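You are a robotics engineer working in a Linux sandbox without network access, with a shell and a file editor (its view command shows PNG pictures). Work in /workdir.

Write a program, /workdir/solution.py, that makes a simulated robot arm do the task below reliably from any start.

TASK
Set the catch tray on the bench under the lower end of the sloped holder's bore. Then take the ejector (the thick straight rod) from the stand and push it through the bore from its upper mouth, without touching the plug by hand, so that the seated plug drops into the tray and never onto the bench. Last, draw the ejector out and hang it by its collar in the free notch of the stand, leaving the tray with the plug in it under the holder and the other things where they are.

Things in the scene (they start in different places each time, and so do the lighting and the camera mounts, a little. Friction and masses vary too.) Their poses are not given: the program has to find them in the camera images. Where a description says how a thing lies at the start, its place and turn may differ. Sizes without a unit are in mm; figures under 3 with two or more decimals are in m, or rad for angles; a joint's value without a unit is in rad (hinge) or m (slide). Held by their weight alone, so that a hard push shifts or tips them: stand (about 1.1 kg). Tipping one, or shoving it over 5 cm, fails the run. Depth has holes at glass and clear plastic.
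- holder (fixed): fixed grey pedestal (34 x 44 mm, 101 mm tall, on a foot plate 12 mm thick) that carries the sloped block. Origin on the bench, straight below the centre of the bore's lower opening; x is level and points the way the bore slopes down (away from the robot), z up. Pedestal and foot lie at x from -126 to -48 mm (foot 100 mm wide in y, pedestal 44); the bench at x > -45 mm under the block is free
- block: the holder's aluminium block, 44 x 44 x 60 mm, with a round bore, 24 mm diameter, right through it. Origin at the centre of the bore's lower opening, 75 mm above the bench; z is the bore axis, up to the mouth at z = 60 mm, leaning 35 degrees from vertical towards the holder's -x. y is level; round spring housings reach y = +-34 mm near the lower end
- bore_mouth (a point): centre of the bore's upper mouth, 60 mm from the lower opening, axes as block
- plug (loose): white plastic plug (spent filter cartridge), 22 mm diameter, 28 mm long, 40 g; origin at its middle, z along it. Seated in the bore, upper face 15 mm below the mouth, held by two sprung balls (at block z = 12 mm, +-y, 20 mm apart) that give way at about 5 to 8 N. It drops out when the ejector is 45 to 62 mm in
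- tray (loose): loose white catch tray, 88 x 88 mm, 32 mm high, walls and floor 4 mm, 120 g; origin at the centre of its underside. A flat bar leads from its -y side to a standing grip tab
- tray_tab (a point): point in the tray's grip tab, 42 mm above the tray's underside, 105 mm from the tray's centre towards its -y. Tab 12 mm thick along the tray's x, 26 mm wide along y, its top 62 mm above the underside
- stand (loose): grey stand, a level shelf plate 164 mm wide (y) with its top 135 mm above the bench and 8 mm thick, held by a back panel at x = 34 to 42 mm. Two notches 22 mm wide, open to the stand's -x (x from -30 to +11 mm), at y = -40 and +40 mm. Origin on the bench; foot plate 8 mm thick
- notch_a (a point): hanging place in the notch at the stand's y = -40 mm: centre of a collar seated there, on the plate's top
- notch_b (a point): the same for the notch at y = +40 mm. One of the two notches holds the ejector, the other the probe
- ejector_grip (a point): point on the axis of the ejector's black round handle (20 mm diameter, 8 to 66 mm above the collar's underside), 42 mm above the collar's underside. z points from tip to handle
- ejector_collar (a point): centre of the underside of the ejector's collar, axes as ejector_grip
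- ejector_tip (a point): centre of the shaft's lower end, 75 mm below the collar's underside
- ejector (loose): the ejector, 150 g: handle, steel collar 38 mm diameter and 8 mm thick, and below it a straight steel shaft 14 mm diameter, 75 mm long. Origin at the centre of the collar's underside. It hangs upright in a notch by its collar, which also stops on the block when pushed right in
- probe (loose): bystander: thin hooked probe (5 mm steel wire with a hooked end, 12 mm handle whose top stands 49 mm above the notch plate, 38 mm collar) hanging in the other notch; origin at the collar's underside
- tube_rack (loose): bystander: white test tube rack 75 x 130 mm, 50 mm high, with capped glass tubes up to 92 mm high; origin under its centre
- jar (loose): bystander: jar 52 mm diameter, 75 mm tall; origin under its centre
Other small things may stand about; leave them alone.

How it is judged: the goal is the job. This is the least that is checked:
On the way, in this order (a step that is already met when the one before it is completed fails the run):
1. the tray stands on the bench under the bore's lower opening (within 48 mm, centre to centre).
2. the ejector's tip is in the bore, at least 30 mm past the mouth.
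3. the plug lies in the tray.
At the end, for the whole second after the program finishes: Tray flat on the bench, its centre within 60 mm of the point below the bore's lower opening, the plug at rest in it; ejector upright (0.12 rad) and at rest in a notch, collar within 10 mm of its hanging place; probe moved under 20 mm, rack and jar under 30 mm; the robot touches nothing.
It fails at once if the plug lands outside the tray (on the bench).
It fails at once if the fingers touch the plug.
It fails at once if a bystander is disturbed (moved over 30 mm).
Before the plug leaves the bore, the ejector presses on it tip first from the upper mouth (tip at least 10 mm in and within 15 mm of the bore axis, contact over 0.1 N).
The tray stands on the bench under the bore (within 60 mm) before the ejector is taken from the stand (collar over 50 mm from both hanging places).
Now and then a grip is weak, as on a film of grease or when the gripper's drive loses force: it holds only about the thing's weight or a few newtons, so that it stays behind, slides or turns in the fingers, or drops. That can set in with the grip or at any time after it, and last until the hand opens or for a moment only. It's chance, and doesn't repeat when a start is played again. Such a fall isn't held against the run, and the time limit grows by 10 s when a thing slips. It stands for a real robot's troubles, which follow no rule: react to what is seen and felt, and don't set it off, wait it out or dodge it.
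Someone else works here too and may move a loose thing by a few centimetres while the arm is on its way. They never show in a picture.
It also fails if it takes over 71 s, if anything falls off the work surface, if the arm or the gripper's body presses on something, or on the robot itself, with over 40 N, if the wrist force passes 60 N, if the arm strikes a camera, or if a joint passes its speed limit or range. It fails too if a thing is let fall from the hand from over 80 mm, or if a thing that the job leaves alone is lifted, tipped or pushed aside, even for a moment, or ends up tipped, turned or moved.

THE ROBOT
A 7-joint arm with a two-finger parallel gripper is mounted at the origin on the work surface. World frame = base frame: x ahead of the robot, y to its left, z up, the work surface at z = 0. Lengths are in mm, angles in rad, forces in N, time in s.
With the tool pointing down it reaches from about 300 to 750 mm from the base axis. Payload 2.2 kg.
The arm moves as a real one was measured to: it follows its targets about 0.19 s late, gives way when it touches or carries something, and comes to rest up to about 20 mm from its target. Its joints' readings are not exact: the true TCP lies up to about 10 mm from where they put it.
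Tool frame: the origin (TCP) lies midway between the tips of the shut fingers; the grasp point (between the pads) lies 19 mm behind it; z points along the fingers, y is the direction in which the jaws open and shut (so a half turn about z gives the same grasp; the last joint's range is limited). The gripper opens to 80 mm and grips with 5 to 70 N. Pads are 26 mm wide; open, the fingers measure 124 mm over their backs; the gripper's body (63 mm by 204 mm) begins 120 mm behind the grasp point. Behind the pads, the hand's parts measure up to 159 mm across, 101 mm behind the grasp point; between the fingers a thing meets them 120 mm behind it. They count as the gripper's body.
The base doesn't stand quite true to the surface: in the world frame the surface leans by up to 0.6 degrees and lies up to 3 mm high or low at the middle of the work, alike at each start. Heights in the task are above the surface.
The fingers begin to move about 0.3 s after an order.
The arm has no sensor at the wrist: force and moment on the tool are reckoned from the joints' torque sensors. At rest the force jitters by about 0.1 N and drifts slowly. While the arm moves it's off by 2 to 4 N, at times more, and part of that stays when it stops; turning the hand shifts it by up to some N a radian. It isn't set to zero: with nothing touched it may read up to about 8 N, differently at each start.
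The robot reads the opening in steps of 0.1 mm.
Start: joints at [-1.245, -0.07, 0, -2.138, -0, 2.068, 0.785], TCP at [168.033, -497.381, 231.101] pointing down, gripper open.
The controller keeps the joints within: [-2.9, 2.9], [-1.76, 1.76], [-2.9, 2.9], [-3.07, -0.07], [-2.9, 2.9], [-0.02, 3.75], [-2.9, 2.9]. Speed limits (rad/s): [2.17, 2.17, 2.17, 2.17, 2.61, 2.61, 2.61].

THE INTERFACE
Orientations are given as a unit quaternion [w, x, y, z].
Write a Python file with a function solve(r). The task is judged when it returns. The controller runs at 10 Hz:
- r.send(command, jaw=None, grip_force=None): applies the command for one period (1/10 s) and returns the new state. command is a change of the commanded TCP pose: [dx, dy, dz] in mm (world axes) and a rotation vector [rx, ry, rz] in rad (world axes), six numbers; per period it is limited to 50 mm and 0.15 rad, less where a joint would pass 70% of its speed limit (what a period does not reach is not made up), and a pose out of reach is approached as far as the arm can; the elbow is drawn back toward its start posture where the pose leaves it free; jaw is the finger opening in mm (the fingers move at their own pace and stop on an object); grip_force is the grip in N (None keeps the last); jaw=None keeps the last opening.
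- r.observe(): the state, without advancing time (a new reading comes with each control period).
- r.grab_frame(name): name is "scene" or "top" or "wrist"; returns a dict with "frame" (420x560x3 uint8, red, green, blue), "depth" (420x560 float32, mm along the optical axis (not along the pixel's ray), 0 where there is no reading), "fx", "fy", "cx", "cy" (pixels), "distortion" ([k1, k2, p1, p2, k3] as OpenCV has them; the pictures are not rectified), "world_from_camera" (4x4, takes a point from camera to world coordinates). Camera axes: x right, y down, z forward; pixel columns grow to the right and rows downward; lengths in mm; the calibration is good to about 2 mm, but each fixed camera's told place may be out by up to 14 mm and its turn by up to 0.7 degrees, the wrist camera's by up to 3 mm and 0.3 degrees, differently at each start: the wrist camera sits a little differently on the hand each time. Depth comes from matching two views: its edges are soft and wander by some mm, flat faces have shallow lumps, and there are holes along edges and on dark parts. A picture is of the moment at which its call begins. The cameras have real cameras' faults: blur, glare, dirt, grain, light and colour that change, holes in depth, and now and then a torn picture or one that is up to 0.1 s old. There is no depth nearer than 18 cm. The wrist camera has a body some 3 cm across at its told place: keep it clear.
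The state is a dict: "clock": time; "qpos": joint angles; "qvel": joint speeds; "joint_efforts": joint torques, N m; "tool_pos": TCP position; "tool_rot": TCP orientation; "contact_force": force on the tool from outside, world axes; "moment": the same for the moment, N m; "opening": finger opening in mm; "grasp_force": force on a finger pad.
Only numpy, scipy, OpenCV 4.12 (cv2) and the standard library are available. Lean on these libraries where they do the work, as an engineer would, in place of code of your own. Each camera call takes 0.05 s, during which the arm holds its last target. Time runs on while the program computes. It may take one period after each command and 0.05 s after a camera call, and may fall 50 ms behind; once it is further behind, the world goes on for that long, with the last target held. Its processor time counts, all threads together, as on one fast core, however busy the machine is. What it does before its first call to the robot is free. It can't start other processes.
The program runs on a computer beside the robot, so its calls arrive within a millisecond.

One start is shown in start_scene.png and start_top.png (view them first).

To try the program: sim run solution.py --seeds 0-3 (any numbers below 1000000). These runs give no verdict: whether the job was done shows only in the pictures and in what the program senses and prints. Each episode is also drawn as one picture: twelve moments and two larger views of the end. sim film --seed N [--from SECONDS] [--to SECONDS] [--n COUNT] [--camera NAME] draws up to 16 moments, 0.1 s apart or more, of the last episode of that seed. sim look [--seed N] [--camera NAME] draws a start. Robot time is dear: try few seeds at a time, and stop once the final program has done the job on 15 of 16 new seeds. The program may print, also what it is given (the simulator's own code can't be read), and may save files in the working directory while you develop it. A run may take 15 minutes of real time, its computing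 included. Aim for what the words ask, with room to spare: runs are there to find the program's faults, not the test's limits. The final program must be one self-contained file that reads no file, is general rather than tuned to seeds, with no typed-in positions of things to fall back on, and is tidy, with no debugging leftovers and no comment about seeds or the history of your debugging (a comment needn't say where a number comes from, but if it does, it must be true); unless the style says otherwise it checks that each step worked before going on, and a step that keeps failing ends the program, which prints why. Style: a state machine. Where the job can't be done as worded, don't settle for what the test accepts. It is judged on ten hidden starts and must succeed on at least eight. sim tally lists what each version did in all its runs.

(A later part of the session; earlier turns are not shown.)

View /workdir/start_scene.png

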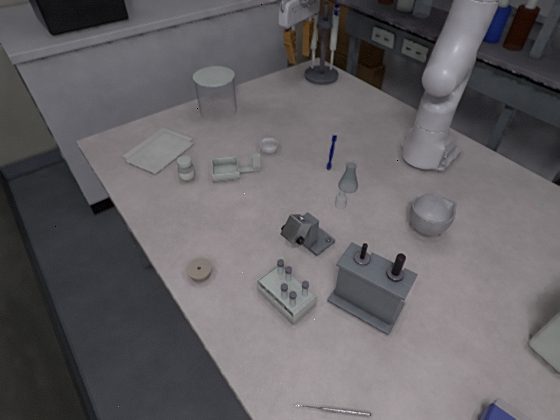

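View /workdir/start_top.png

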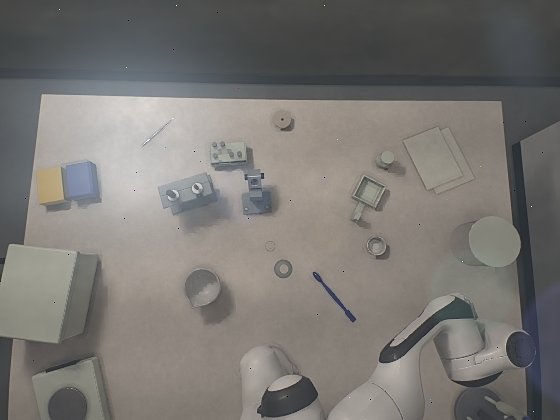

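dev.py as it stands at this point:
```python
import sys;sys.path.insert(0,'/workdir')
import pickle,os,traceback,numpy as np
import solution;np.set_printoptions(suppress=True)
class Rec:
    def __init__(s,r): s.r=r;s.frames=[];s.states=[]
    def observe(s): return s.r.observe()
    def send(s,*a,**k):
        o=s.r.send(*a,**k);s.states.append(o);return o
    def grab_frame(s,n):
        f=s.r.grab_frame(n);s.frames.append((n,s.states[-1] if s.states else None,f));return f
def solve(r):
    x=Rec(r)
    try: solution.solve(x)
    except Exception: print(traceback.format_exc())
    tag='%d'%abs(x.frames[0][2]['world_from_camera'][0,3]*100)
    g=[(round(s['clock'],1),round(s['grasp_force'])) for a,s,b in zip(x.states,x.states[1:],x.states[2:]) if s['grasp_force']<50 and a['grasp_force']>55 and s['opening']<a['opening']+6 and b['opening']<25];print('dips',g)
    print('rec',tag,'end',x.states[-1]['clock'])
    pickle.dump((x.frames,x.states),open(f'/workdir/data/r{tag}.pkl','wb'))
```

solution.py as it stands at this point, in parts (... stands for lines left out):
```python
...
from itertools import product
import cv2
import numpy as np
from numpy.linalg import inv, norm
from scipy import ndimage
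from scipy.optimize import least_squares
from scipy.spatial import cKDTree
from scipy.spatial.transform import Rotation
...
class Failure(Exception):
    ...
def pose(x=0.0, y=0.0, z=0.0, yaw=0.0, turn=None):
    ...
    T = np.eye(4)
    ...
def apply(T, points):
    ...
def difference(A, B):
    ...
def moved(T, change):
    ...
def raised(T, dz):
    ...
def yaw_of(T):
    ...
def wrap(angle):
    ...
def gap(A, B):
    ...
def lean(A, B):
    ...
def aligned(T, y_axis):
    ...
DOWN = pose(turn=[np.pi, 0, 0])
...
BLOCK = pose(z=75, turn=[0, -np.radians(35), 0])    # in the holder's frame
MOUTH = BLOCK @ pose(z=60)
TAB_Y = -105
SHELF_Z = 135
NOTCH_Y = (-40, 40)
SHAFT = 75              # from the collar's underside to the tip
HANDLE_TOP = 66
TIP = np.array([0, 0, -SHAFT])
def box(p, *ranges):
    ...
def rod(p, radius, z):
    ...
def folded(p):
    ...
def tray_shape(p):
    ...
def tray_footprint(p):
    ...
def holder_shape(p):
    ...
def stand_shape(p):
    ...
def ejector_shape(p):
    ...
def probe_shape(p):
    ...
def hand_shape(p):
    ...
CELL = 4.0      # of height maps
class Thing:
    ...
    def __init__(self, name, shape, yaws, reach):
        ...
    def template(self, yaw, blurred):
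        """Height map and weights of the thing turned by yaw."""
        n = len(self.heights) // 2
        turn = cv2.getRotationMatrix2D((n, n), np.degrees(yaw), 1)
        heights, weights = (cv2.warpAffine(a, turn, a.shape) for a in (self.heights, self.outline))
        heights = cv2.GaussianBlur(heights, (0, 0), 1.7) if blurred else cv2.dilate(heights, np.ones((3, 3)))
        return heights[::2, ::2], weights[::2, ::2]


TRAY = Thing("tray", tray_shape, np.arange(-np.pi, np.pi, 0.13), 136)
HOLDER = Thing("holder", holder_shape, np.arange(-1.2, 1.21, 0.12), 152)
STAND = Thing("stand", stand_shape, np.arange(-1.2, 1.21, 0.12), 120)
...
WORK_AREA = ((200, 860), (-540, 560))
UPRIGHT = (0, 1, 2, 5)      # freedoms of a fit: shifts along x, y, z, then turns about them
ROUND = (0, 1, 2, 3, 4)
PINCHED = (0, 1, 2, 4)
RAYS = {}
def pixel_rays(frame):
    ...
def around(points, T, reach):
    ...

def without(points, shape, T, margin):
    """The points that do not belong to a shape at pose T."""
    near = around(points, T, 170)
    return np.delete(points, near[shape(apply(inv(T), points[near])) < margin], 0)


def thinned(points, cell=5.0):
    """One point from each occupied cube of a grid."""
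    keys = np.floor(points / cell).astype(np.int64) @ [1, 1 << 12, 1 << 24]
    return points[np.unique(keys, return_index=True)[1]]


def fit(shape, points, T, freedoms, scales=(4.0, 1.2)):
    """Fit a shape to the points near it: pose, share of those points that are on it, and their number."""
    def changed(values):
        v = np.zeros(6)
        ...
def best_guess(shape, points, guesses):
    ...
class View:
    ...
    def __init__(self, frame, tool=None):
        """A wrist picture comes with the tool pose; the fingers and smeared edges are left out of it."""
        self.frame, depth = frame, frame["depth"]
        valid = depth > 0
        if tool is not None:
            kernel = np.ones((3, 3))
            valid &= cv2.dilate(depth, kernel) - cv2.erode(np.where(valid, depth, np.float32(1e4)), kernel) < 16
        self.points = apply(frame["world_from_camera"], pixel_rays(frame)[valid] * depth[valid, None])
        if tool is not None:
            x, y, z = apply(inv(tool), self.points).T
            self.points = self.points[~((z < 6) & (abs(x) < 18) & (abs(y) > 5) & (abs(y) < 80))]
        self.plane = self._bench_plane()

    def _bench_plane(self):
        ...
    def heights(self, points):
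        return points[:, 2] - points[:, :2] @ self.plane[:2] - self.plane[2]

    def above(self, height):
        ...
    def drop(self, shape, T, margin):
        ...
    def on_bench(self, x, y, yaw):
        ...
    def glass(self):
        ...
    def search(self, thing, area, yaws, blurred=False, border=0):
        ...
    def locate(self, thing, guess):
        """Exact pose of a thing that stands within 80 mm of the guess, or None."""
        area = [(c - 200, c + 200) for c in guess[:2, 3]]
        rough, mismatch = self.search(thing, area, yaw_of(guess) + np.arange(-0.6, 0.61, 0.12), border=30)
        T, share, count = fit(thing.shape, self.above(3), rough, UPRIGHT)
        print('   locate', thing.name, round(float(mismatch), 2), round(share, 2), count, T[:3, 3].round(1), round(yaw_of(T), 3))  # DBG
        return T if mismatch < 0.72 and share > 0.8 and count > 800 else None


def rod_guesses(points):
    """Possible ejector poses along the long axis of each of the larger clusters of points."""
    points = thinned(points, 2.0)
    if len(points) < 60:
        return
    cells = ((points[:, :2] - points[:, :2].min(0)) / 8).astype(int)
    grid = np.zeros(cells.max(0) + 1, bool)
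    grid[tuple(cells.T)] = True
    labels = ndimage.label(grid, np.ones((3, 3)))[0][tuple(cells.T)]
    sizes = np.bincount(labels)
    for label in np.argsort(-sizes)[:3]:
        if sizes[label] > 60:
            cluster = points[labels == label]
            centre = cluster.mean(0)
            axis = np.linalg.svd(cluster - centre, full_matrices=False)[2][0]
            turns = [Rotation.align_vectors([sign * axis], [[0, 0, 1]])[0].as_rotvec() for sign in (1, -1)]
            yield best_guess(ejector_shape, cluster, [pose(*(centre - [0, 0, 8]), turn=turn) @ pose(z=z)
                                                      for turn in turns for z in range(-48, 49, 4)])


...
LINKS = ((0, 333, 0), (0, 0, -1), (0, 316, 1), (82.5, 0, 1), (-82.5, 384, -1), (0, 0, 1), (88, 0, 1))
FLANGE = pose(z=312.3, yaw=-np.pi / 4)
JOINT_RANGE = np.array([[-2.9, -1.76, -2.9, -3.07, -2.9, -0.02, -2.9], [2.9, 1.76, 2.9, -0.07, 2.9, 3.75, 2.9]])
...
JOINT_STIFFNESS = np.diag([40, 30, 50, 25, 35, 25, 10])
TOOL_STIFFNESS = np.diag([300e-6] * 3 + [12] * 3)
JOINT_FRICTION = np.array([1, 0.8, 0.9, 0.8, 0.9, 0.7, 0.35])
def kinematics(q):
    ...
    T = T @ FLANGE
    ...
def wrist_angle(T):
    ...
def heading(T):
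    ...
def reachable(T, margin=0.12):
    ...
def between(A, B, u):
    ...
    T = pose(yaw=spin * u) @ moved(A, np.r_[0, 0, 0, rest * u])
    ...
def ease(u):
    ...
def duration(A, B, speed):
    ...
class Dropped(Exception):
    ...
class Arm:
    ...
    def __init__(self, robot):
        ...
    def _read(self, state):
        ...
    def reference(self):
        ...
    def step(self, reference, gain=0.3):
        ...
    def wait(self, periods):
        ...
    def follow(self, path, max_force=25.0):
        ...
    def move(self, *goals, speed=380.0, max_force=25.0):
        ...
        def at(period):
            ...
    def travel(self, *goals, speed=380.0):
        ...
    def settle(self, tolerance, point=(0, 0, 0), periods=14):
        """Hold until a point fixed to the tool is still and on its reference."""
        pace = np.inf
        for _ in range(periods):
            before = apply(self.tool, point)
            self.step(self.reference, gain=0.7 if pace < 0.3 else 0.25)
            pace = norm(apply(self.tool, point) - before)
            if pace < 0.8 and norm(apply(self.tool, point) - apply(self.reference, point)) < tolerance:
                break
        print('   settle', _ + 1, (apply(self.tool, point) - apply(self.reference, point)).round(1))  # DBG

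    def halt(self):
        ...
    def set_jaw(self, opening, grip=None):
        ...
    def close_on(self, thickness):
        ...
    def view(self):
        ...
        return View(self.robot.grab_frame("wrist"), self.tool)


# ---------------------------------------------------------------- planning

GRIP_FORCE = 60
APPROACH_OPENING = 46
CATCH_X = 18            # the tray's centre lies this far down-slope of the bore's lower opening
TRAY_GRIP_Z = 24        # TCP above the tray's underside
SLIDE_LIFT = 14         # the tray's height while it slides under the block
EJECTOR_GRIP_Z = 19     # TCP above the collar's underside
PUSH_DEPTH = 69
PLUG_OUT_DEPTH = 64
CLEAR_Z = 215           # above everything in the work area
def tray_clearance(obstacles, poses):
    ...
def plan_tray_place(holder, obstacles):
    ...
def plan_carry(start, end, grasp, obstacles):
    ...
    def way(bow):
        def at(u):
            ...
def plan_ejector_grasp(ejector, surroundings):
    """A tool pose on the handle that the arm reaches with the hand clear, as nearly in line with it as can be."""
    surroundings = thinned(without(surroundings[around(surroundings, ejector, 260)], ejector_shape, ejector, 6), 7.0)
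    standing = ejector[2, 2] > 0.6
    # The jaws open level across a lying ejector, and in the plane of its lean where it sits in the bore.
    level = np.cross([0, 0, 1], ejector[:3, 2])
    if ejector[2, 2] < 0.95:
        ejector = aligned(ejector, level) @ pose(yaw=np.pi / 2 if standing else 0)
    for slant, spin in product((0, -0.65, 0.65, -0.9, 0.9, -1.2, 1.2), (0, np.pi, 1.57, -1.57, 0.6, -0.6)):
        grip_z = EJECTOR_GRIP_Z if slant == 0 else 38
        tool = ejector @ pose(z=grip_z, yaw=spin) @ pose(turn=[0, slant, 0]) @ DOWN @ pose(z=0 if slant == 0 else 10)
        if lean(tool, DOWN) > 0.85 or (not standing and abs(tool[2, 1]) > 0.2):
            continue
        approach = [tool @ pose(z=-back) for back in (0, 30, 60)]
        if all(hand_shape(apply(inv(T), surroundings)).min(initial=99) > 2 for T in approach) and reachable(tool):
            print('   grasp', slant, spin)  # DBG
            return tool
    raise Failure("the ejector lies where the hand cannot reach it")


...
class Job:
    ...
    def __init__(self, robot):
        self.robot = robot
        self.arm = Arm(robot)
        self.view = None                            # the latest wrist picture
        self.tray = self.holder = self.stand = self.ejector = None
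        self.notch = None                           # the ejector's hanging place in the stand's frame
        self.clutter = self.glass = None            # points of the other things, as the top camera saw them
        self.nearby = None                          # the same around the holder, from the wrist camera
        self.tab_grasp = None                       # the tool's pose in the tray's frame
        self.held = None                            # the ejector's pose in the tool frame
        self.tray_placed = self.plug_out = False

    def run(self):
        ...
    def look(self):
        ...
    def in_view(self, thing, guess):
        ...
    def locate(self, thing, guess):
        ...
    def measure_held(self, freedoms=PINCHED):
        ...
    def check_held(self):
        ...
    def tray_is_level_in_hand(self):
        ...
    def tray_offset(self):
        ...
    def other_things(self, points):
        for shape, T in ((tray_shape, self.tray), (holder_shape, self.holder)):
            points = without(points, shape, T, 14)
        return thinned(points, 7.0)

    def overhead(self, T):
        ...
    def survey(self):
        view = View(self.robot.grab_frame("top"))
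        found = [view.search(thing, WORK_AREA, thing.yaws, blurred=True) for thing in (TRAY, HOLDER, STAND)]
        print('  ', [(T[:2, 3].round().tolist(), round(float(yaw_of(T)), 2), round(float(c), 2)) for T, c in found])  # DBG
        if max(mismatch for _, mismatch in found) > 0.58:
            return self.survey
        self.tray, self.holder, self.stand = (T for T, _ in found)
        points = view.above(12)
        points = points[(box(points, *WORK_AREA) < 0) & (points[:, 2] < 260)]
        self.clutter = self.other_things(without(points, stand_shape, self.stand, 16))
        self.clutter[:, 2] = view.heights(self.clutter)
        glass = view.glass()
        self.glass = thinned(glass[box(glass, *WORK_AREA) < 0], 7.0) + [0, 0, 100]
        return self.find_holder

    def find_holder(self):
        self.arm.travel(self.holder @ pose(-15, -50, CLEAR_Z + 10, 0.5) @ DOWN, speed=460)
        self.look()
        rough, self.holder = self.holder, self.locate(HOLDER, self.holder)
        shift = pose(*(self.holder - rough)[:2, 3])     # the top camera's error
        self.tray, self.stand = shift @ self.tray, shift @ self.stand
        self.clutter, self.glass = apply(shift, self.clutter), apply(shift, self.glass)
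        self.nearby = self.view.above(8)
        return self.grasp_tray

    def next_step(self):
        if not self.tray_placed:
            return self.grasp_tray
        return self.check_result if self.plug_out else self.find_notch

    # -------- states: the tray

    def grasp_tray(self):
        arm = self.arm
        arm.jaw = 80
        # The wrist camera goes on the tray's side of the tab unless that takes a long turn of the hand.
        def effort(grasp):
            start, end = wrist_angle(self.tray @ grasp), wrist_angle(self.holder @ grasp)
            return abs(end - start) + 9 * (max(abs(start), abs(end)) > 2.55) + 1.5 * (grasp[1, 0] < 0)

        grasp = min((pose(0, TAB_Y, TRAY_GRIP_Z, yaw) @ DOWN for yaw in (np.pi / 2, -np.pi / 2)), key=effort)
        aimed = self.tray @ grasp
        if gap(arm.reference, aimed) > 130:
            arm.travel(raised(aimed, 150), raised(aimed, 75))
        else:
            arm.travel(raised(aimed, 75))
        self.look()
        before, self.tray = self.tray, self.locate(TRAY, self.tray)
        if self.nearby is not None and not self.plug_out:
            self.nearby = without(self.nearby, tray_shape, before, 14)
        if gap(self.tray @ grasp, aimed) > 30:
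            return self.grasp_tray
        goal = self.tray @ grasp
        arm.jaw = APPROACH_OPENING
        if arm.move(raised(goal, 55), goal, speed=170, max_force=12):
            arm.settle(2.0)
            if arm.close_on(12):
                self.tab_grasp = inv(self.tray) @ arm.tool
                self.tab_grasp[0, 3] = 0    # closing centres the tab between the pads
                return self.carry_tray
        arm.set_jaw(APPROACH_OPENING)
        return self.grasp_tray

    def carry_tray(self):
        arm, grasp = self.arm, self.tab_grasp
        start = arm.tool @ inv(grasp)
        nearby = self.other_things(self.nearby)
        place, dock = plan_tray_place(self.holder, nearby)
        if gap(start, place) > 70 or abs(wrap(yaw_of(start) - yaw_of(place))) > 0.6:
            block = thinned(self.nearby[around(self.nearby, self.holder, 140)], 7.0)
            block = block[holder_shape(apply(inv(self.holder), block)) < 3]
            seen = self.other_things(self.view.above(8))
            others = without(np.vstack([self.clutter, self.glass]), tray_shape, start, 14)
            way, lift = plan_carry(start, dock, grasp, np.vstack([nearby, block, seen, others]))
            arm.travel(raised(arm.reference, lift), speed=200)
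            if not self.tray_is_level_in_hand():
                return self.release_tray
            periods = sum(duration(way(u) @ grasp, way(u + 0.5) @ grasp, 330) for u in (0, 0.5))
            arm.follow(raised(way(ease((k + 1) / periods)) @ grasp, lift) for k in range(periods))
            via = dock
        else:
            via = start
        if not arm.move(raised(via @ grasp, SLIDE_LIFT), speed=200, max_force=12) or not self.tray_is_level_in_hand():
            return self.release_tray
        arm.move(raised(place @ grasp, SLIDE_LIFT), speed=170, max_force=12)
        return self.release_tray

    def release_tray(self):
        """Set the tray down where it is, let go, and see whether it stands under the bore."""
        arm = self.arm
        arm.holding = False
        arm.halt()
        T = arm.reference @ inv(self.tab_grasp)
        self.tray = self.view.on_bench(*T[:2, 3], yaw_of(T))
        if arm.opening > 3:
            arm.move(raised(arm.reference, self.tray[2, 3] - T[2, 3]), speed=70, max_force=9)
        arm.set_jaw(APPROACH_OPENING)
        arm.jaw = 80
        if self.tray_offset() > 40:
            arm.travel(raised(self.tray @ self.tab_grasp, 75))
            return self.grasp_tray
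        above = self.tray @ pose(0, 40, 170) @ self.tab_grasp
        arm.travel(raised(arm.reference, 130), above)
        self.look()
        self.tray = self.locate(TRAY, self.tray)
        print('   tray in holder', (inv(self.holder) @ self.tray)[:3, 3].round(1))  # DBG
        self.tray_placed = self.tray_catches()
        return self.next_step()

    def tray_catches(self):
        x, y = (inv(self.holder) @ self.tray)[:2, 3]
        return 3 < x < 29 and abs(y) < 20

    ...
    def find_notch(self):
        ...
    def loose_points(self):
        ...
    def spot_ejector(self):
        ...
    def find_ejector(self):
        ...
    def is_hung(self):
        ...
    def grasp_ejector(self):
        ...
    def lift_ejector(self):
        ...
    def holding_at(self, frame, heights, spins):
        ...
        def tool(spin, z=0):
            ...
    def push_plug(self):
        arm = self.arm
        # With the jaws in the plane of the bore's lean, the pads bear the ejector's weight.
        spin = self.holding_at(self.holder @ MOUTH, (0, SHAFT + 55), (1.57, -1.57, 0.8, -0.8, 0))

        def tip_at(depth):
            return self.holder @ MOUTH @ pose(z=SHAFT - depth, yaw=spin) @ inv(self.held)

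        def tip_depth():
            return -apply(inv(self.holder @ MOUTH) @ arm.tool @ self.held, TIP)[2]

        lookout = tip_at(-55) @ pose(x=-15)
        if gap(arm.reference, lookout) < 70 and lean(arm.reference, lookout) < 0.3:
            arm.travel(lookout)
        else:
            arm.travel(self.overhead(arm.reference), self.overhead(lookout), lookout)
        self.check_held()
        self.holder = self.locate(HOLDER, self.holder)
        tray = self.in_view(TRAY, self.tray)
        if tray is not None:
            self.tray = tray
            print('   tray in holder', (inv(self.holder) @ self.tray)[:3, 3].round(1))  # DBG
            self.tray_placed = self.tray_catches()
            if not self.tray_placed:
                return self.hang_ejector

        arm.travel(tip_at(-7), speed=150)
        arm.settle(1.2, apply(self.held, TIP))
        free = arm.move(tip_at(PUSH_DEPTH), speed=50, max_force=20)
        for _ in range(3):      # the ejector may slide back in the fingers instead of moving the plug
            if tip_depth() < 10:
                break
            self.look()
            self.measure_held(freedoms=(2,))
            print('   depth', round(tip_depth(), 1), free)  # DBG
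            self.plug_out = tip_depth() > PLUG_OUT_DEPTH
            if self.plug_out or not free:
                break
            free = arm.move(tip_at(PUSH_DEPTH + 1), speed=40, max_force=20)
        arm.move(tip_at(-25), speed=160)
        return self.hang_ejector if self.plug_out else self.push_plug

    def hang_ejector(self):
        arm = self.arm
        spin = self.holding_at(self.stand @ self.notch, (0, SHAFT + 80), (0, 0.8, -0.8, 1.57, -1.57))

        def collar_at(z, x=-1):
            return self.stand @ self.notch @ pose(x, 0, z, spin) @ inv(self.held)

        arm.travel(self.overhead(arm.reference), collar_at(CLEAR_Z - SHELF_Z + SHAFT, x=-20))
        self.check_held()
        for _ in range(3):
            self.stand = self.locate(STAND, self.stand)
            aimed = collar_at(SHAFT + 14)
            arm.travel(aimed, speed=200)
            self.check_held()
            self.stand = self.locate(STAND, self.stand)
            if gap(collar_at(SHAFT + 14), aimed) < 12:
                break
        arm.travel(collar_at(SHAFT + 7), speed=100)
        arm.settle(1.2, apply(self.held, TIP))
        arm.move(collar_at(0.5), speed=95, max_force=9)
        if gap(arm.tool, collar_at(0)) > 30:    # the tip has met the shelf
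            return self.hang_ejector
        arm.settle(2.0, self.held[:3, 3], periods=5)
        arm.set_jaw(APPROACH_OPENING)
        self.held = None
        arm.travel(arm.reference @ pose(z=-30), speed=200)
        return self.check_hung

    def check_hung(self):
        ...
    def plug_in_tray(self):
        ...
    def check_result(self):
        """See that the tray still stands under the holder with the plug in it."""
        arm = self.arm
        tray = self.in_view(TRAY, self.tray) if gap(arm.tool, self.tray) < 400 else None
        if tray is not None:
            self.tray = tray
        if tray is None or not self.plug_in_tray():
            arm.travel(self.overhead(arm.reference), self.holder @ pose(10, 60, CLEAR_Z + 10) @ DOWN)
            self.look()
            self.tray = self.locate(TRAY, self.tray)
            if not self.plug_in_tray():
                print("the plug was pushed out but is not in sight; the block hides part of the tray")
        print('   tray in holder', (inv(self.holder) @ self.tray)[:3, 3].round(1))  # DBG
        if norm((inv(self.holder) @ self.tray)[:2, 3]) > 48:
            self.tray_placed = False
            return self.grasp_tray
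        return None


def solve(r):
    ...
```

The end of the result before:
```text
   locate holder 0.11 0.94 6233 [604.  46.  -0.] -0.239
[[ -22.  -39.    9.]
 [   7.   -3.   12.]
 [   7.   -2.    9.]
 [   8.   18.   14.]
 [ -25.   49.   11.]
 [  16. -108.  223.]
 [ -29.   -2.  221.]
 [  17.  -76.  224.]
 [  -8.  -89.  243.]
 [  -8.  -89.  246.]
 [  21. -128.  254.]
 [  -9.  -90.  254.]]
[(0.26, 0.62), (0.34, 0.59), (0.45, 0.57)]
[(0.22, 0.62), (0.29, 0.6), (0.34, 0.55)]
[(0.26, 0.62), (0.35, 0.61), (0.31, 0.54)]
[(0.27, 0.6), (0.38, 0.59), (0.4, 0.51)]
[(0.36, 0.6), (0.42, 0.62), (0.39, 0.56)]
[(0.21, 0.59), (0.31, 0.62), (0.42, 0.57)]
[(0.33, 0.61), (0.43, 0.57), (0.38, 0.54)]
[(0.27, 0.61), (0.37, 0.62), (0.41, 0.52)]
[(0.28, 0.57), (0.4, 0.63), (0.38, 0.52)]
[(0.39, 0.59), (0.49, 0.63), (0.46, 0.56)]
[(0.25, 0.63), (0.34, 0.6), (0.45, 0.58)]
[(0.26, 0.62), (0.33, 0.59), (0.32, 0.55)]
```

```bash
cd /workdir; python3 - <<'E'
s=open('solution.py').read()
def rep(a,b,n=1):
    global s
    assert s.count(a)>=1,a
    s=s.replace(a,b)
rep('''def thinned(points, cell=5.0):
    """One point from each occupied cube of a grid."""
    keys = np.floor(points / cell).astype(np.int64) @ [1, 1 << 12, 1 << 24]
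    return points[np.unique(keys, return_index=True)[1]]
''','''def thinned(points, cell=6.0, least=5):
    """The mean point of each cube of a grid that holds enough of them not to be stray readings."""
    keys = np.floor(points / cell).astype(np.int64) @ [1, 1 << 12, 1 << 24]
    _, cube, counts = np.unique(keys, return_inverse=True, return_counts=True)
    sums = np.column_stack([np.bincount(cube, column) for column in points.T])
    return (sums / counts[:, None])[counts >= least]
''')
rep("""np.float32(1e4)), kernel) < 16
""","""np.float32(1e4)), kernel) < 16
            valid &= cv2.blur(valid.astype(np.float32), (3, 3)) > 0.5
""")
rep("thinned(points, 2.0)","thinned(points, 2.0, least=1)")
rep("ejector, 6), 7.0)","ejector, 6))")
rep("""        return thinned(points, 7.0)
""","""        return points
""")
rep("self.other_things(without(points, stand_shape, self.stand, 16))","thinned(self.other_things(without(points, stand_shape, self.stand, 16)), least=1)")
rep("< 0], 7.0) + [0, 0, 100]","< 0], least=1) + [0, 0, 100]")
rep("self.nearby = self.view.above(8)","self.nearby = without(thinned(self.view.above(8)), tray_shape, self.tray, 14)")
rep("block = thinned(self.nearby[around(self.nearby, self.holder, 140)], 7.0)\n            block = block[holder_shape(apply(inv(self.holder), block)) < 3]","block = self.nearby[holder_shape(apply(inv(self.holder), self.nearby)) < 3]")
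rep("self.other_things(self.view.above(8))","self.other_things(thinned(self.view.above(8)))")
rep("""        before, self.tray = self.tray, self.locate(TRAY, self.tray)
        if self.nearby is not None and not self.plug_out:
            self.nearby = without(self.nearby, tray_shape, before, 14)
""","""        found = self.in_view(TRAY, self.tray)
        if found is None:
            return self.find_tray
        self.tray = found
        self.nearby = without(self.nearby, tray_shape, found, 14)
""")
rep("""    def grasp_tray(self):
""",'''    def find_tray(self):
        """The tray is not where it was thought to be: search a wider view for it, at any turn."""
        x, y = self.tray[:2, 3]
        self.arm.travel(self.overhead(self.arm.reference), pose(min(x, 680) - 30, y, 280) @ DOWN)
        self.look()
        self.view.drop(holder_shape, self.holder, 10)
        self.tray = self.locate(TRAY, self.view.search(TRAY, [(x - 260, x + 260), (y - 300, y + 300)], TRAY.yaws)[0])
        return self.grasp_tray

    def grasp_tray(self):
''')
rep("> 0.58:","> 0.65:")
rep("(0, 0), 1.7)","(0, 0), 1.5)")
open('solution.py','w').write(s)
E
sim run dev.py --seeds 2-3
```

```text
seed 2: ran (44.39 s, 1.39 s of it while the program computed)
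  peaks (forces smoothed over 0.04 s; joint_speed as a share of its limit): {'wrist_N': 3.76, 'joint_speed': 0.58}; upsets: ['tray was moved 19 mm at 4.9 s']
  printed:
      0.0 s  survey
       [([558.0, -290.0], 2.19, 0.39), ([606.0, 58.0], -0.24, 0.07), ([558.0, 266.0], 0.12, 0.2)]
      0.0 s  find_holder
       locate holder 0.12 0.95 6199 [603.7  47.2  -0.5] -0.233
      3.5 s  grasp_tray
       locate tray 0.23 0.99 10684 [ 565.2 -317.6    2.5] 2.285
       settle 14 [ 1.7 -1.9 -0.5]
       closed 9.792 60.0
      8.8 s  carry_tray
       place 0.0 44.8 [18. -0.] -0.0
       carry 38 38 -2.52
       floor 382 4.4
       floor 365 4.4
     14.2 s  release_tray
       locate tray 0.36 0.99 5036 [621.9  41.6  -0.3] -0.241
       tray in holder [18.9 -1.3 -0.2]
     17.3 s  find_notch
       locate stand 0.17 0.92 13018 [555.1 254.6  -2.1] 0.173
       tops [np.int64(0), np.int64(505)]
     20.3 s  grasp_ejector
       grasp 0 0
       locate stand 0.14 0.93 16346 [555.7 255.   -2.1] 0.175
       spot [544.7 295.3 132.3] [-0.02  0.01  1.  ] 1.0 1919
       settle 10 [ 1.6 -0.5  0.5]
       closed 16.932 60.0
     24.2 s  lift_ejector
       held [-2.1 -1.2 94.3] -> [-2.2 -0.3 19.1] [-3.2 -0.7 94.1] 0.98 1066 16.932
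     25.4 s  push_plug
       spin 1.57
       held [-3.2 -0.7 94.1] -> [-2.   0.1 19.1] [-2.6 -0.3 94.1] 0.98 1035 16.932
       locate holder 0.27 0.96 8590 [603.3  53.    1.3] -0.221
       locate tray 0.69 0.97 791 [621.1  46.2   1.9] -0.235
       settle 14 [ 0.5 -0.8 -0.8]
       held [-2.6 -0.3 94.1] -> [-2.   0.1 19.1] [-2.6 -0.3 94.1] 0.98 1126 16.932
       depth 70.0 True
     33.7 s  hang_ejector
       spin 0
       held [-2.6 -0.3 94.1] -> [-2.2 -0.1 19.2] [-2.8 -0.5 94.2] 0.98 1053 16.932
       locate stand 0.11 0.93 10438 [556.1 254.2  -2. ] 0.173
       held [-2.8 -0.5 94.2] -> [-2.2  0.1 19.1] [-2.6 -0.3 94.1] 0.98 1066 16.932
       locate stand 0.13 0.94 14629 [556.3 253.6  -2.1] 0.176
       settle 14 [ 0.7 -0.8 -1.4]
       settle 3 [-0.4 -0.2  0.9]
     41.9 s  check_hung
       locate stand 0.12 0.93 13503 [556.5 254.1  -2. ] 0.175
       spot [546.8 293.9 132.5] [-0.02  0.01  1.  ] 0.99 1465
       hung [-0.3 -0.7 -0. ] 0.004
     42.9 s  check_result
       locate tray 0.52 0.92 3741 [628.8  48.3   1.3] -0.223
       plug 253
       tray in holder [25.8  0.9 -0.3]
    done
    dips []
    rec 32091 end 42.8583
seed 3: ran (46.37 s, 1.42 s of it while the program computed)
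  peaks (forces smoothed over 0.04 s; joint_speed as a share of its limit): {'wrist_N': 9.32, 'joint_speed': 0.58}; upsets: ['tray was moved 25 mm at 1.6 s']
  printed:
      0.0 s  survey
       [([426.0, -210.0], 1.02, 0.27), ([602.0, 38.0], 0.12, 0.06), ([562.0, 378.0], 0.24, 0.2)]
      0.0 s  find_holder
       locate holder 0.12 0.96 6564 [606.3  39.    1.7] 0.066
      3.4 s  grasp_tray
       locate tray 0.35 1.0 14567 [ 410.4 -192.2    0.8] 1.092
       settle 11 [ 1.1 -0.6  0.8]
       closed 9.894 60.0
      9.6 s  carry_tray
       place 0.0 56.6 [18.  0.] -0.0
       carry 38 38 -1.03
       floor 12738 4.1
       floor 12727 4.1
     13.6 s  release_tray
       locate tray 0.42 0.99 5469 [624.7  39.5   1.6] 0.071
       tray in holder [18.4 -0.7 -0.3]
     16.7 s  find_notch
       locate stand 0.16 0.93 14306 [572.1 385.1  -0.8] 0.192
       tops [np.int64(556), np.int64(0)]
     19.7 s  grasp_ejector
       grasp 0 0
       locate stand 0.16 0.93 15966 [570.9 384.   -0.9] 0.197
       spot [575.4 343.6 134.2] [-0.02  0.01  1.  ] 0.99 1792
       settle 9 [-0.4  0.3 -1.2]
       closed 16.830000000000002 60.0
     23.5 s  lift_ejector
       held [-1.8  0.7 94.6] -> [-2.3 -0.7 19.4] [-2.6 -0.5 94.4] 0.98 972 16.830000000000002
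     24.7 s  push_plug
       spin 1.57
       held [-2.6 -0.5 94.4] -> [-2.5 -0.7 19.2] [-3.1 -0.4 94.2] 0.98 982 16.830000000000002
       locate holder 0.28 0.95 8367 [604.6  42.7   3.1] 0.066
       locate tray 0.7 0.95 1024 [620.6  44.7   3.4] 0.058
       tray in holder [16.1  0.9  0.2]
       settle 14 [ 0.1 -0.2 -1. ]
       held [-3.1 -0.4 94.2] -> [-2.5 -0.7 19.2] [-3.1 -0.4 94.2] 0.99 1001 16.830000000000002
       depth 70.7 True
     33.3 s  hang_ejector
       spin 0
       held [-3.1 -0.4 94.2] -> [-2.4 -0.6 19.4] [-2.9 -0.3 94.4] 0.98 958 16.830000000000002
       locate stand 0.1 0.94 10454 [571.5 384.9  -1.1] 0.191
       held [-2.9 -0.3 94.4] -> [-2.4 -0.7 19.4] [-3.1 -0.4 94.4] 0.98 977 16.830000000000002
       locate stand 0.15 0.94 14277 [570.8 384.   -1.1] 0.196
       settle 14 [-0.2 -0.1 -1.5]
       settle 4 [-0.3 -0.3  0.5]
     42.3 s  check_hung
       locate stand 0.14 0.93 13182 [571.6 382.8  -0.8] 0.196
       spot [576.7 345.  134.2] [-0.02  0.    1.  ] 0.99 1355
       hung [-0.1  0.8 -0.3] 0.007
     43.3 s  check_result
       locate tray 0.76 0.85 1099 [663.2 -30.7   4.6] 0.043
       locate tray 0.39 0.98 4798 [631.1  44.1   2.6] 0.048
       plug 191
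       tray in holder [26.6 -0.3 -0.7]
    done
    dips []
    rec 33407 end 44.9417
seed 2 drawn, picture: /workdir/pics/film_22_2.png
seed 3 drawn, picture: /workdir/pics/film_22_3.png
2 run
```

```bash
cd /workdir; cat > ed.py <<'E'
s=open('/workdir/solution.py').read()
def rep(a,b):
    global s
    assert s.count(a)==1,(s.count(a),a)
    s=s.replace(a,b)
def save(): open('/workdir/solution.py','w').write(s)
E
python3 - <<'E'
from ed import *
rep("mismatch < 0.72 and share > 0.8 and count > 800","mismatch < 0.65 and share > 0.8 and count > 800")
rep('''        """Hold until a point fixed to the tool is still and on its reference."""''','''        """Hold until a point fixed to the tool is still and on its reference; height counts less."""''')
rep("""            if pace < 0.8 and norm(apply(self.tool, point) - apply(self.reference, point)) < tolerance:
""","""            error = apply(inv(self.reference) @ self.tool, point) - point
            if pace < 1 and norm(error * [1, 1, 0.4]) < tolerance:
""")
rep("height counts less","error along the fingers counts less")
rep("(apply(self.tool, point) - apply(self.reference, point)).round(1))","error.round(1))")
rep("""        tray = self.in_view(TRAY, self.tray)
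        if tray is not None:
            self.tray = tray
            print('   tray in holder', (inv(self.holder) @ self.tray)[:3, 3].round(1))  # DBG
            self.tray_placed = self.tray_catches()
            if not self.tray_placed:
                return self.hang_ejector
""","""        if not self.tray_just_seen and not self.tray_has_stayed():
            return self.check_tray
        self.tray_just_seen = False
""")
rep("""    def hang_ejector(self):
""",'''    def tray_has_stayed(self):
        """Whether the part of the tray that shows beside the block is where it was."""
        self.view.drop(holder_shape, self.holder, 10)
        T, share, count = fit(tray_shape, self.view.above(3), self.tray, UPRIGHT)
        print('   stayed', round(share, 2), count, (inv(self.holder) @ T)[:3, 3].round(1), round(gap(T, self.tray), 1))  # DBG
        return share > 0.88 and count > 300 and gap(T, self.tray) < 12 and self.catches(T)

    def check_tray(self):
        """Take a better look at the tray before pushing; if it has shifted, hang the ejector up and reset it."""
        self.look_at_tray()
        self.tray_placed = self.tray_just_seen = self.catches(self.tray)
        return self.push_plug if self.tray_placed else self.hang_ejector

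    def hang_ejector(self):
''')
rep("""        self.tray_placed = self.tray_catches()
        return self.next_step()

    def tray_catches(self):
        x, y = (inv(self.holder) @ self.tray)[:2, 3]
        return 3 < x < 29 and abs(y) < 20
""",'''        self.tray_placed = self.catches(self.tray)
        return self.next_step()

    def catches(self, tray):
        """Whether a tray at this pose is safely in the plug's way."""
        x, y = (inv(self.holder) @ tray)[:2, 3]
        return 6 < x < 32 and abs(y) < 21

    def look_at_tray(self):
        self.arm.travel(self.overhead(self.arm.reference), self.overhead(self.holder @ pose(0, 60, CLEAR_Z + 10) @ DOWN))
        self.look()
        self.tray = self.locate(TRAY, self.tray)
''')
rep("""            arm.travel(self.overhead(arm.reference), self.holder @ pose(10, 60, CLEAR_Z + 10) @ DOWN)
            self.look()
            self.tray = self.locate(TRAY, self.tray)
""","""            self.look_at_tray()
""")
rep("self.tray_placed = self.plug_out = False","self.tray_placed = self.tray_just_seen = self.plug_out = False")
rep("CATCH_X = 18 ","CATCH_X = 20 ")
rep("arm.settle(1.2, apply(self.held, TIP))\n        free","arm.settle(1.5, apply(self.held, TIP))\n        free")
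rep("arm.settle(1.2, apply(self.held, TIP))\n        arm.move","arm.settle(1.4, apply(self.held, TIP))\n        arm.move")
rep("arm.settle(2.0)\n","arm.settle(2.5)\n")
save()
E
sim run dev.py --seeds 4-7 > o.txt; grep -v "locate\|spin\|tops\|grasp 0 0" o.txt
```

```text
seed 4: ran (25.16 s, 0.91 s of it while the program computed)
  peaks (forces smoothed over 0.04 s; joint_speed as a share of its limit): {'wrist_N': 9.06, 'joint_speed': 0.45}
  printed:
      0.0 s  survey
       [([426.0, -218.0], 1.67, 0.3), ([538.0, -58.0], -0.24, 0.06), ([422.0, 306.0], 0.0, 0.16)]
      0.0 s  find_holder
      3.2 s  grasp_tray
       settle 14 [-1.8 -0.   2.4]
       closed 9.894 60.0
      8.0 s  carry_tray
       place 0.0 99.0 [20.  0.] 0.0
       carry 47 47 -1.96
       floor 389 4.3
       floor 334 4.2
     13.3 s  release_tray
       tray in holder [21.5 -0.3 -0.7]
     16.4 s  find_notch
     19.2 s  grasp_ejector
       spot [432.2 336.2 129.6] [-0.02  0.    1.  ] 1.0 1859
       settle 4 [-0.8  1.   2. ]
       closed 16.932 60.0
     22.5 s  lift_ejector
       held [ 0.4 -1.3 91.9] -> [ 0.1 -0.3 16.8] [-0.4 -0.5 91.8] 0.99 920 16.932
     23.8 s  push_plug
    giving up: the arm cannot bring the ejector there as it is held
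    dips []
    rec 30691 end 23.8083
seed 5: ran (25.33 s, 0.88 s of it while the program computed)
  peaks (forces smoothed over 0.04 s; joint_speed as a share of its limit): {'wrist_N': 9.12, 'joint_speed': 0.54}
  printed:
      0.0 s  survey
       [([554.0, -286.0], -1.32, 0.29), ([550.0, -78.0], -0.12, 0.04), ([574.0, 322.0], 0.24, 0.22)]
      0.0 s  find_holder
      3.3 s  grasp_tray
       settle 14 [-1.  -1.   2.3]
       closed 9.792 60.0
      8.4 s  carry_tray
       place 0.0 99.0 [20. -0.] -0.0
       carry 49 49 1.23
       floor 12713 4.0
       floor 12707 4.0
     12.9 s  release_tray
       tray in holder [21.9 -1.7 -0.8]
     16.2 s  find_notch
     19.4 s  grasp_ejector
       spot [592.9 279.3 131.7] [-0.02  0.01  1.  ] 1.0 1767
       settle 5 [ 0.4 -0.9  1.8]
       closed 16.932 60.0
     22.8 s  lift_ejector
       held [-0.6  0.2 92.7] -> [-1.1 -0.3 17.4] [-1.2 -0.4 92.4] 0.98 802 16.932
     24.0 s  push_plug
    giving up: the arm cannot bring the ejector there as it is held
    dips []
    rec 31869 end 23.9833
seed 6: ran (52.42 s, 1.47 s of it while the program computed)
  peaks (forces smoothed over 0.04 s; joint_speed as a share of its limit): {'wrist_N': 7.63, 'joint_speed': 0.62}
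  printed:
      0.0 s  survey
       [([462.0, -366.0], 2.58, 0.25), ([658.0, -42.0], -0.12, 0.07), ([554.0, 222.0], -0.12, 0.16)]
      0.0 s  find_holder
      3.8 s  grasp_tray
       settle 11 [-0.8 -2.3  0.8]
       closed 9.792 60.0
     10.6 s  carry_tray
       place 0.0 72.7 [20. -0.] -0.0
       carry 34 34 3.66
       floor 12628 3.9
       floor 12666 3.9
     17.2 s  release_tray
       tray in holder [21.2 -2.6 -0.1]
     20.6 s  find_notch
     23.4 s  grasp_ejector
       spot [557.1 175.3 136.4] [-0.02  0.    1.  ] 1.0 1814
       settle 9 [ 1.7 -0.1 -0.2]
       closed 18.360000000000003 7.4
     28.6 s  grasp_ejector
       spot [557.2 174.9 136.5] [-0.02  0.01  1.  ] 0.99 1734
       settle 3 [ 0.1 -0.5 -0.4]
       closed 14.994 60.0
     31.8 s  lift_ejector
       held [-0.5  0.7 94.5] -> [-1.3 -0.1 19.6] [-0.9  0.1 94.6] 0.98 1036 14.994
     33.0 s  push_plug
       held [-0.9  0.1 94.6] -> [-1.3  0.3 19.5] [-1.4  0.4 94.5] 0.98 1036 14.994
       stayed 0.98 2381 [22.2 -2.   0.3] 5.6
       settle 14 [-0.5 -0.7  1.4]
       held [-1.4  0.4 94.5] -> [-1.3  0.3 19.7] [-1.4  0.4 94.7] 0.98 1082 14.994
       depth 69.4 True
     42.0 s  hang_ejector
       held [-1.4  0.4 94.7] -> [-1.7  0.2 19.6] [-2.4  0.3 94.6] 0.98 982 14.994
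       held [-2.4  0.3 94.6] -> [-1.7  0.  19.6] [-2.4  0.1 94.6] 0.98 975 14.994
       settle 6 [-0.2 -0.9 -1.5]
       settle 3 [-0.2  0.3 -0.9]
     49.9 s  check_hung
       spot [558.7 175.6 136.7] [-0.01  0.    1.  ] 0.99 1383
       hung [-0.1 -0.2 -0.1] 0.003
     50.9 s  check_result
       plug 381
       tray in holder [29.2  3.4 -2.2]
    done
    dips [(27.3, 8)]
    rec 34199 end 50.9
seed 7: ran (45.13 s, 1.38 s of it while the program computed)
  peaks (forces smoothed over 0.04 s; joint_speed as a share of its limit): {'wrist_N': 3.7, 'joint_speed': 0.54}
  printed:
      0.0 s  survey
       [([426.0, -350.0], 2.06, 0.32), ([606.0, 130.0], -0.12, 0.05), ([486.0, 374.0], 0.24, 0.22)]
      0.0 s  find_holder
      3.7 s  grasp_tray
       settle 14 [0.3 1.  1.2]
       closed 9.894 60.0
      9.5 s  carry_tray
       place 0.0 69.4 [20. -0.] 0.0
       carry 36 36 -2.24
       floor 182 4.1
       floor 182 4.0
     14.7 s  release_tray
       tray in holder [23.4  0.2  0.3]
     17.9 s  find_notch
     21.0 s  grasp_ejector
       spot [500.  329.6 133.7] [-0.01  0.01  1.  ] 1.0 1869
       settle 5 [ 0.  -0.9  2. ]
       closed 16.932 60.0
     24.4 s  lift_ejector
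       held [-0.7 -0.7 92.2] -> [-0.7 -0.8 17.2] [-0.9 -1.1 92.2] 0.99 956 16.932
     25.6 s  push_plug
       held [-0.9 -1.1 92.2] -> [-0.7 -1.  17.3] [-0.7 -1.3 92.3] 0.98 972 16.932
       stayed 0.97 1002 [22.   1.   0.2] 7.5
       settle 14 [ 0.2 -0.2  1. ]
       held [-0.7 -1.3 92.3] -> [-0.7 -1.  17.2] [-0.7 -1.3 92.2] 0.99 1000 16.932
       depth 70.7 True
     34.0 s  hang_ejector
       held [-0.7 -1.3 92.2] -> [-0.6 -1.1 17.3] [-0.5 -1.4 92.3] 0.99 929 16.932
       held [-0.5 -1.4 92.3] -> [-0.9 -0.4 17.3] [-0.8 -0.7 92.3] 0.98 996 16.932
       settle 2 [-0.4  0.7 -2.4]
       settle 3 [-0.1  0.6 -0.7]
     41.0 s  check_hung
       spot [501.3 332.2 134. ] [-0.01  0.01  1.  ] 1.0 1430
       hung [-0.2  0.6 -0.1] 0.008
     42.0 s  check_result
       plug 115
       tray in holder [31.4 -0.3  0.4]
    done
    dips []
    rec 29987 end 43.7083
seed 4 drawn, picture: /workdir/pics/film_26_4.png
seed 5 drawn, picture: /workdir/pics/film_26_5.png
seed 6 drawn, picture: /workdir/pics/film_26_6.png
seed 7 drawn, picture: /workdir/pics/film_26_7.png
4 run
```

```bash
cd /workdir; cat > t4.py <<'E'
from solution import *
np.set_printoptions(suppress=True,precision=2)
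def ik(T):
    weights = np.repeat([1 / 300, 1], 3)
    q = np.array([np.arctan2(T[1, 3], T[0, 3]), 0, 0, -2.1, 0, 2.1, wrist_angle(T)])
    for i in range(40):
        now, J = kinematics(q);error = difference(T, now) * weights
        step = np.linalg.lstsq(np.vstack([J * weights[:, None], 0.03 * np.eye(7)[2]]),np.r_[error, -0.03 * q[2]], rcond=None)[0]
        q += step / max(1, np.abs(step).max() / 0.5)
        if norm(error)<1e-3:break
    return q,i
held=pose(z=19)@DOWN
for h in (pose(500,0,0,0),pose(520,0,0,0),pose(540,-58,0,-.24),pose(540,-58,0,.3),pose(550,-78,0,-.12),pose(560,100,0,-.3),pose(600,130,0,-.3),pose(690,100,0,.3)):
    print(h[:2,3],yaw_of(h))
    for z in (0,82,100,130):
        T=h@MOUTH@pose(z=z,yaw=1.57)@inv(held);print('  ',z,*ik(T),*ik(raised(T,45)))
E
python3 t4.py
```

```text
[500.   0.] 0.0
   0 [ 0.   -0.36 -0.   -3.06  0.    3.31 -0.78] 4 [-0.   -0.55 -0.   -3.04 -0.    3.1  -0.78] 4
   82 [ 0.   -0.87  0.   -3.15  0.    2.89 -0.78] 4 [-0.   -0.99  0.   -3.08  0.    2.7  -0.78] 4
   100 [ 0.   -0.98 -0.   -3.16 -0.    2.79 -0.78] 4 [-0.   -1.07  0.   -3.07  0.    2.61 -0.78] 4
   130 [ 0.   -1.15  0.   -3.15 -0.    2.62 -0.78] 4 [-0.   -1.19  0.   -3.05  0.    2.47 -0.78] 4
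[520.   0.] 0.0
   0 [ 0.   -0.29 -0.   -3.    0.    3.32 -0.78] 4 [ 0.   -0.47 -0.   -2.98  0.    3.12 -0.78] 4
   82 [ 0.   -0.76 -0.   -3.1   0.    2.95 -0.78] 3 [ 0.   -0.88 -0.   -3.03 -0.    2.76 -0.78] 4
   100 [ 0.   -0.86 -0.   -3.1  -0.    2.85 -0.78] 4 [ 0.   -0.96 -0.   -3.02 -0.    2.68 -0.78] 4
   130 [-0.   -1.02  0.   -3.1   0.    2.7  -0.78] 4 [ 0.   -1.08 -0.   -3.01 -0.    2.54 -0.78] 4
[540. -58.] -0.23999999999999996
   0 [-0.29 -0.19 -0.   -2.72 -1.53  3.17  0.7 ] 7 [-0.18 -0.38 -0.   -2.86 -0.66  3.09 -0.08] 5
   82 [-0.11 -0.63 -0.   -3.   -0.43  2.96 -0.25] 4 [-0.06 -0.75  0.   -2.95 -0.3   2.79 -0.36] 4
   100 [-0.08 -0.72 -0.   -3.02 -0.36  2.88 -0.3 ] 4 [-0.05 -0.82 -0.   -2.95 -0.27  2.71 -0.38] 4
   130 [-0.04 -0.87  0.   -3.03 -0.29  2.74 -0.35] 4 [-0.02 -0.94  0.   -2.94 -0.24  2.59 -0.4 ] 4
[540. -58.] 0.3
   0 [-0.13 -0.22 -0.   -2.72  1.3   2.89 -2.43] 5 [-0.16 -0.35 -0.   -2.75  0.98  2.83 -2.13] 5
   82 [-0.27 -0.55 -0.   -2.86  0.83  2.71 -2.05] 4 [-0.31 -0.65 -0.   -2.82  0.67  2.59 -1.9 ] 4
   100 [-0.3  -0.62  0.   -2.87  0.77  2.65 -2.  ] 4 [-0.34 -0.71 -0.   -2.82  0.64  2.53 -1.88] 4
   130 [-0.37 -0.73 -0.   -2.88  0.68  2.54 -1.95] 4 [-0.4  -0.79  0.   -2.81  0.59  2.42 -1.85] 4
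[550. -78.] -0.12
   0 [-0.34 -0.16  0.   -2.83 -0.78  3.32 -0.19] 6 [-0.12 -0.34  0.   -2.87  0.13  3.14 -0.92] 4
   82 [-0.14 -0.59  0.   -2.99  0.08  3.02 -0.88] 4 [-0.15 -0.71  0.   -2.93  0.05  2.84 -0.85] 3
   100 [-0.14 -0.68  0.   -3.01  0.06  2.94 -0.87] 3 [-0.15 -0.78 -0.   -2.94  0.05  2.77 -0.85] 3
   130 [-0.15 -0.82 -0.   -3.02  0.05  2.8  -0.86] 4 [-0.15 -0.9   0.   -2.93  0.04  2.64 -0.85] 4
[560. 100.] -0.3
   0 [ 0.24 -0.13  0.   -2.63 -1.24  2.82  0.89] 5 [ 0.27 -0.25  0.   -2.65 -0.99  2.76  0.66] 5
   82 [ 0.37 -0.43  0.   -2.75 -0.88  2.66  0.61] 4 [ 0.4  -0.52 -0.   -2.71 -0.73  2.56  0.46] 4
   100 [ 0.4  -0.49  0.   -2.76 -0.82  2.61  0.57] 4 [ 0.43 -0.57 -0.   -2.71 -0.7   2.5   0.44] 4
   130 [ 0.46 -0.58  0.   -2.77 -0.74  2.52  0.51] 4 [ 0.48 -0.64 -0.   -2.7  -0.65  2.41  0.41] 4
[600. 130.] -0.3
   0 [ 0.29 -0.01 -0.   -2.48 -1.17  2.79  0.87] 5 [ 0.32 -0.11 -0.   -2.5  -0.97  2.73  0.67] 4
   82 [ 0.4  -0.27  0.   -2.59 -0.9   2.65  0.66] 4 [ 0.43 -0.35 -0.   -2.56 -0.76  2.56  0.52] 4
   100 [ 0.43 -0.32  0.   -2.61 -0.85  2.61  0.62] 4 [ 0.45 -0.4  -0.   -2.57 -0.73  2.51  0.49] 4
   130 [ 0.47 -0.4   0.   -2.62 -0.78  2.53  0.57] 4 [ 0.5  -0.47 -0.   -2.56 -0.68  2.43  0.46] 4
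[690. 100.] 0.3
   0 [ 0.23  0.17  0.   -2.33  1.    3.09 -1.84] 6 [ 0.18  0.06  0.   -2.38  0.63  3.03 -1.51] 5
   82 [ 0.16 -0.11 -0.   -2.52  0.59  3.   -1.49] 4 [ 0.12 -0.19  0.   -2.5   0.41  2.88 -1.32] 4
   100 [ 0.14 -0.17 -0.   -2.55  0.53  2.96 -1.43] 4 [ 0.11 -0.25  0.   -2.51  0.37  2.84 -1.3 ] 4
   130 [ 0.12 -0.27 -0.   -2.58  0.44  2.9  -1.36] 4 [ 0.09 -0.34 -0.   -2.53  0.33  2.77 -1.26] 3
```

```bash
cd /workdir; cat >> t4.py <<'E'
print('-----')
for h in (pose(510,0,0,0),pose(540,-58,0,-.3),pose(540,-58,0,.3),pose(520,100,0,-.3),pose(520,100,0,.3)):
  print(h[:2,3],yaw_of(h))
  for sl,sp in ((.35,1.57),(.35,-1.57),(.35,1.0),(.35,-1.0),(.35,0)):
    held=inv(pose(z=30)@pose(turn=[0,sl,0])@DOWN@pose(z=6))
    if apply(held,TIP)[0]<0: held=inv(pose(z=30)@pose(turn=[0,-sl,0])@DOWN@pose(z=6))
    print('  ',sl,sp,*[ik(h@MOUTH@pose(z=z,yaw=sp)@inv(held))[0] for z in (0,130)])
print(held,apply(held,TIP))
E
python3 t4.py | sed -n '/-----/,$p'
```

```text
-----
[510.   0.] 0.0
   0.35 1.57 [ 0.08 -0.35  0.   -2.83 -1.4   2.74  0.68] [ 0.26 -0.97 -0.   -3.02 -0.77  2.4   0.07]
   0.35 -1.57 [-0.08 -0.35  0.   -2.83  1.4   2.74  0.89] [-0.26 -0.97  0.   -3.02  0.77  2.4   1.5 ]
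   0.35 1.0 [ 0.08 -0.33  0.   -2.79 -0.87  2.71  0.71] [ 0.22 -0.85 -0.   -2.88 -0.52  2.31  0.39]
   0.35 -1.0 [-0.08 -0.33 -0.   -2.79  0.87  2.71  0.86] [-0.22 -0.85 -0.   -2.88  0.52  2.31  1.18]
   0.35 0 [ 0.   -0.31  0.   -2.74 -0.    2.69  0.79] [ 0.   -0.78  0.   -2.79 -0.    2.27  0.79]
[540. -58.] -0.3
   0.35 1.57 [ 0.1  -0.19  0.   -2.67 -1.22  2.55  0.76] [ 0.28 -0.66  0.   -2.8  -0.85  2.26  0.43]
   0.35 -1.57 [-0.03 -0.24  0.   -2.73  1.69  2.95  0.89] [-0.11 -0.89  0.   -3.04  0.63  2.73  1.93]
   0.35 1.0 [ 0.06 -0.18 -0.   -2.61 -0.83  2.56  0.91] [ 0.2  -0.6   0.   -2.7  -0.59  2.23  0.71]
   0.35 -1.0 [-0.08 -0.25  0.   -2.75  0.85  2.88  1.13] [-0.15 -0.78 -0.   -2.88  0.4   2.52  1.57]
   0.35 0 [-0.07 -0.2  -0.   -2.63 -0.13  2.68  1.12] [-0.01 -0.63 -0.   -2.69 -0.1   2.31  1.13]
[540. -58.] 0.3
   0.35 1.57 [ 0.11 -0.16  0.   -2.91  0.73  3.5  -1.64] [-0.23 -0.88 -0.   -3.09 -0.11  2.9  -1.1 ]
   0.35 -1.57 [-0.42 -0.1  -0.   -2.55  1.05  2.35  0.72] [-0.62 -0.46  0.   -2.61  0.81  2.06  0.9 ]
   0.35 1.0 [-0.21 -0.25 -0.   -2.8  -0.62  3.04 -0.03] [-0.2  -0.78  0.   -2.91 -0.14  2.63 -0.52]
   0.35 -1.0 [-0.35 -0.1   0.   -2.5   0.75  2.4   0.48] [-0.51 -0.45  0.   -2.55  0.58  2.08  0.58]
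   0.35 0 [-0.18 -0.18  0.   -2.59  0.25  2.63  0.1 ] [-0.3  -0.56 -0.   -2.63  0.19  2.27  0.07]
[520. 100.] -0.3
   0.35 1.57 [ 0.54 -0.09  0.   -2.53 -0.98  2.28  0.9 ] [ 0.75 -0.42  0.   -2.57 -0.77  1.98  0.76]
   0.35 -1.57 [ 0.17 -0.22  0.   -3.01 -0.19  3.48  2.92] [ 0.33 -0.92 -0.   -3.11 -0.15  2.87  3.01]
   0.35 1.0 [ 0.46 -0.11 -0.   -2.5  -0.72  2.34  1.16] [ 0.64 -0.42  0.   -2.52 -0.57  2.02  1.08]
   0.35 -1.0 [ 0.29 -0.29 -0.   -2.87  0.38  3.08  1.91] [ 0.33 -0.82  0.   -2.93  0.01  2.62  2.32]
   0.35 0 [ 0.29 -0.21  0.   -2.61 -0.29  2.61  1.6 ] [ 0.43 -0.57  0.   -2.63 -0.22  2.24  1.63]
[520. 100.] 0.3
   0.35 1.57 [ 0.18 -0.29  0.   -2.78 -1.55  2.86  0.66] [ 0.29 -0.94 -0.   -3.04 -0.71  2.6  -0.16]
   0.35 -1.57 [ 0.03 -0.26  0.   -2.74  1.3   2.63  0.84] [-0.15 -0.79  0.   -2.89  0.84  2.32  1.27]
   0.35 1.0 [ 0.21 -0.28  0.   -2.76 -0.87  2.81  0.57] [ 0.3  -0.82  0.   -2.89 -0.46  2.43  0.18]
   0.35 -1.0 [ 0.06 -0.24 -0.   -2.69  0.85  2.62  0.74] [-0.08 -0.71 -0.   -2.78  0.57  2.27  0.98]
   0.35 0 [ 0.17 -0.25  0.   -2.68  0.08  2.69  0.59] [ 0.13 -0.69 -0.   -2.73  0.06  2.3   0.58]
[[ 0.94  0.   -0.34 10.29]
 [ 0.   -1.    0.   -0.  ]
 [-0.34 -0.   -0.94 22.18]
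 [ 0.    0.    0.    1.  ]] [36.   -0.   92.63]
```

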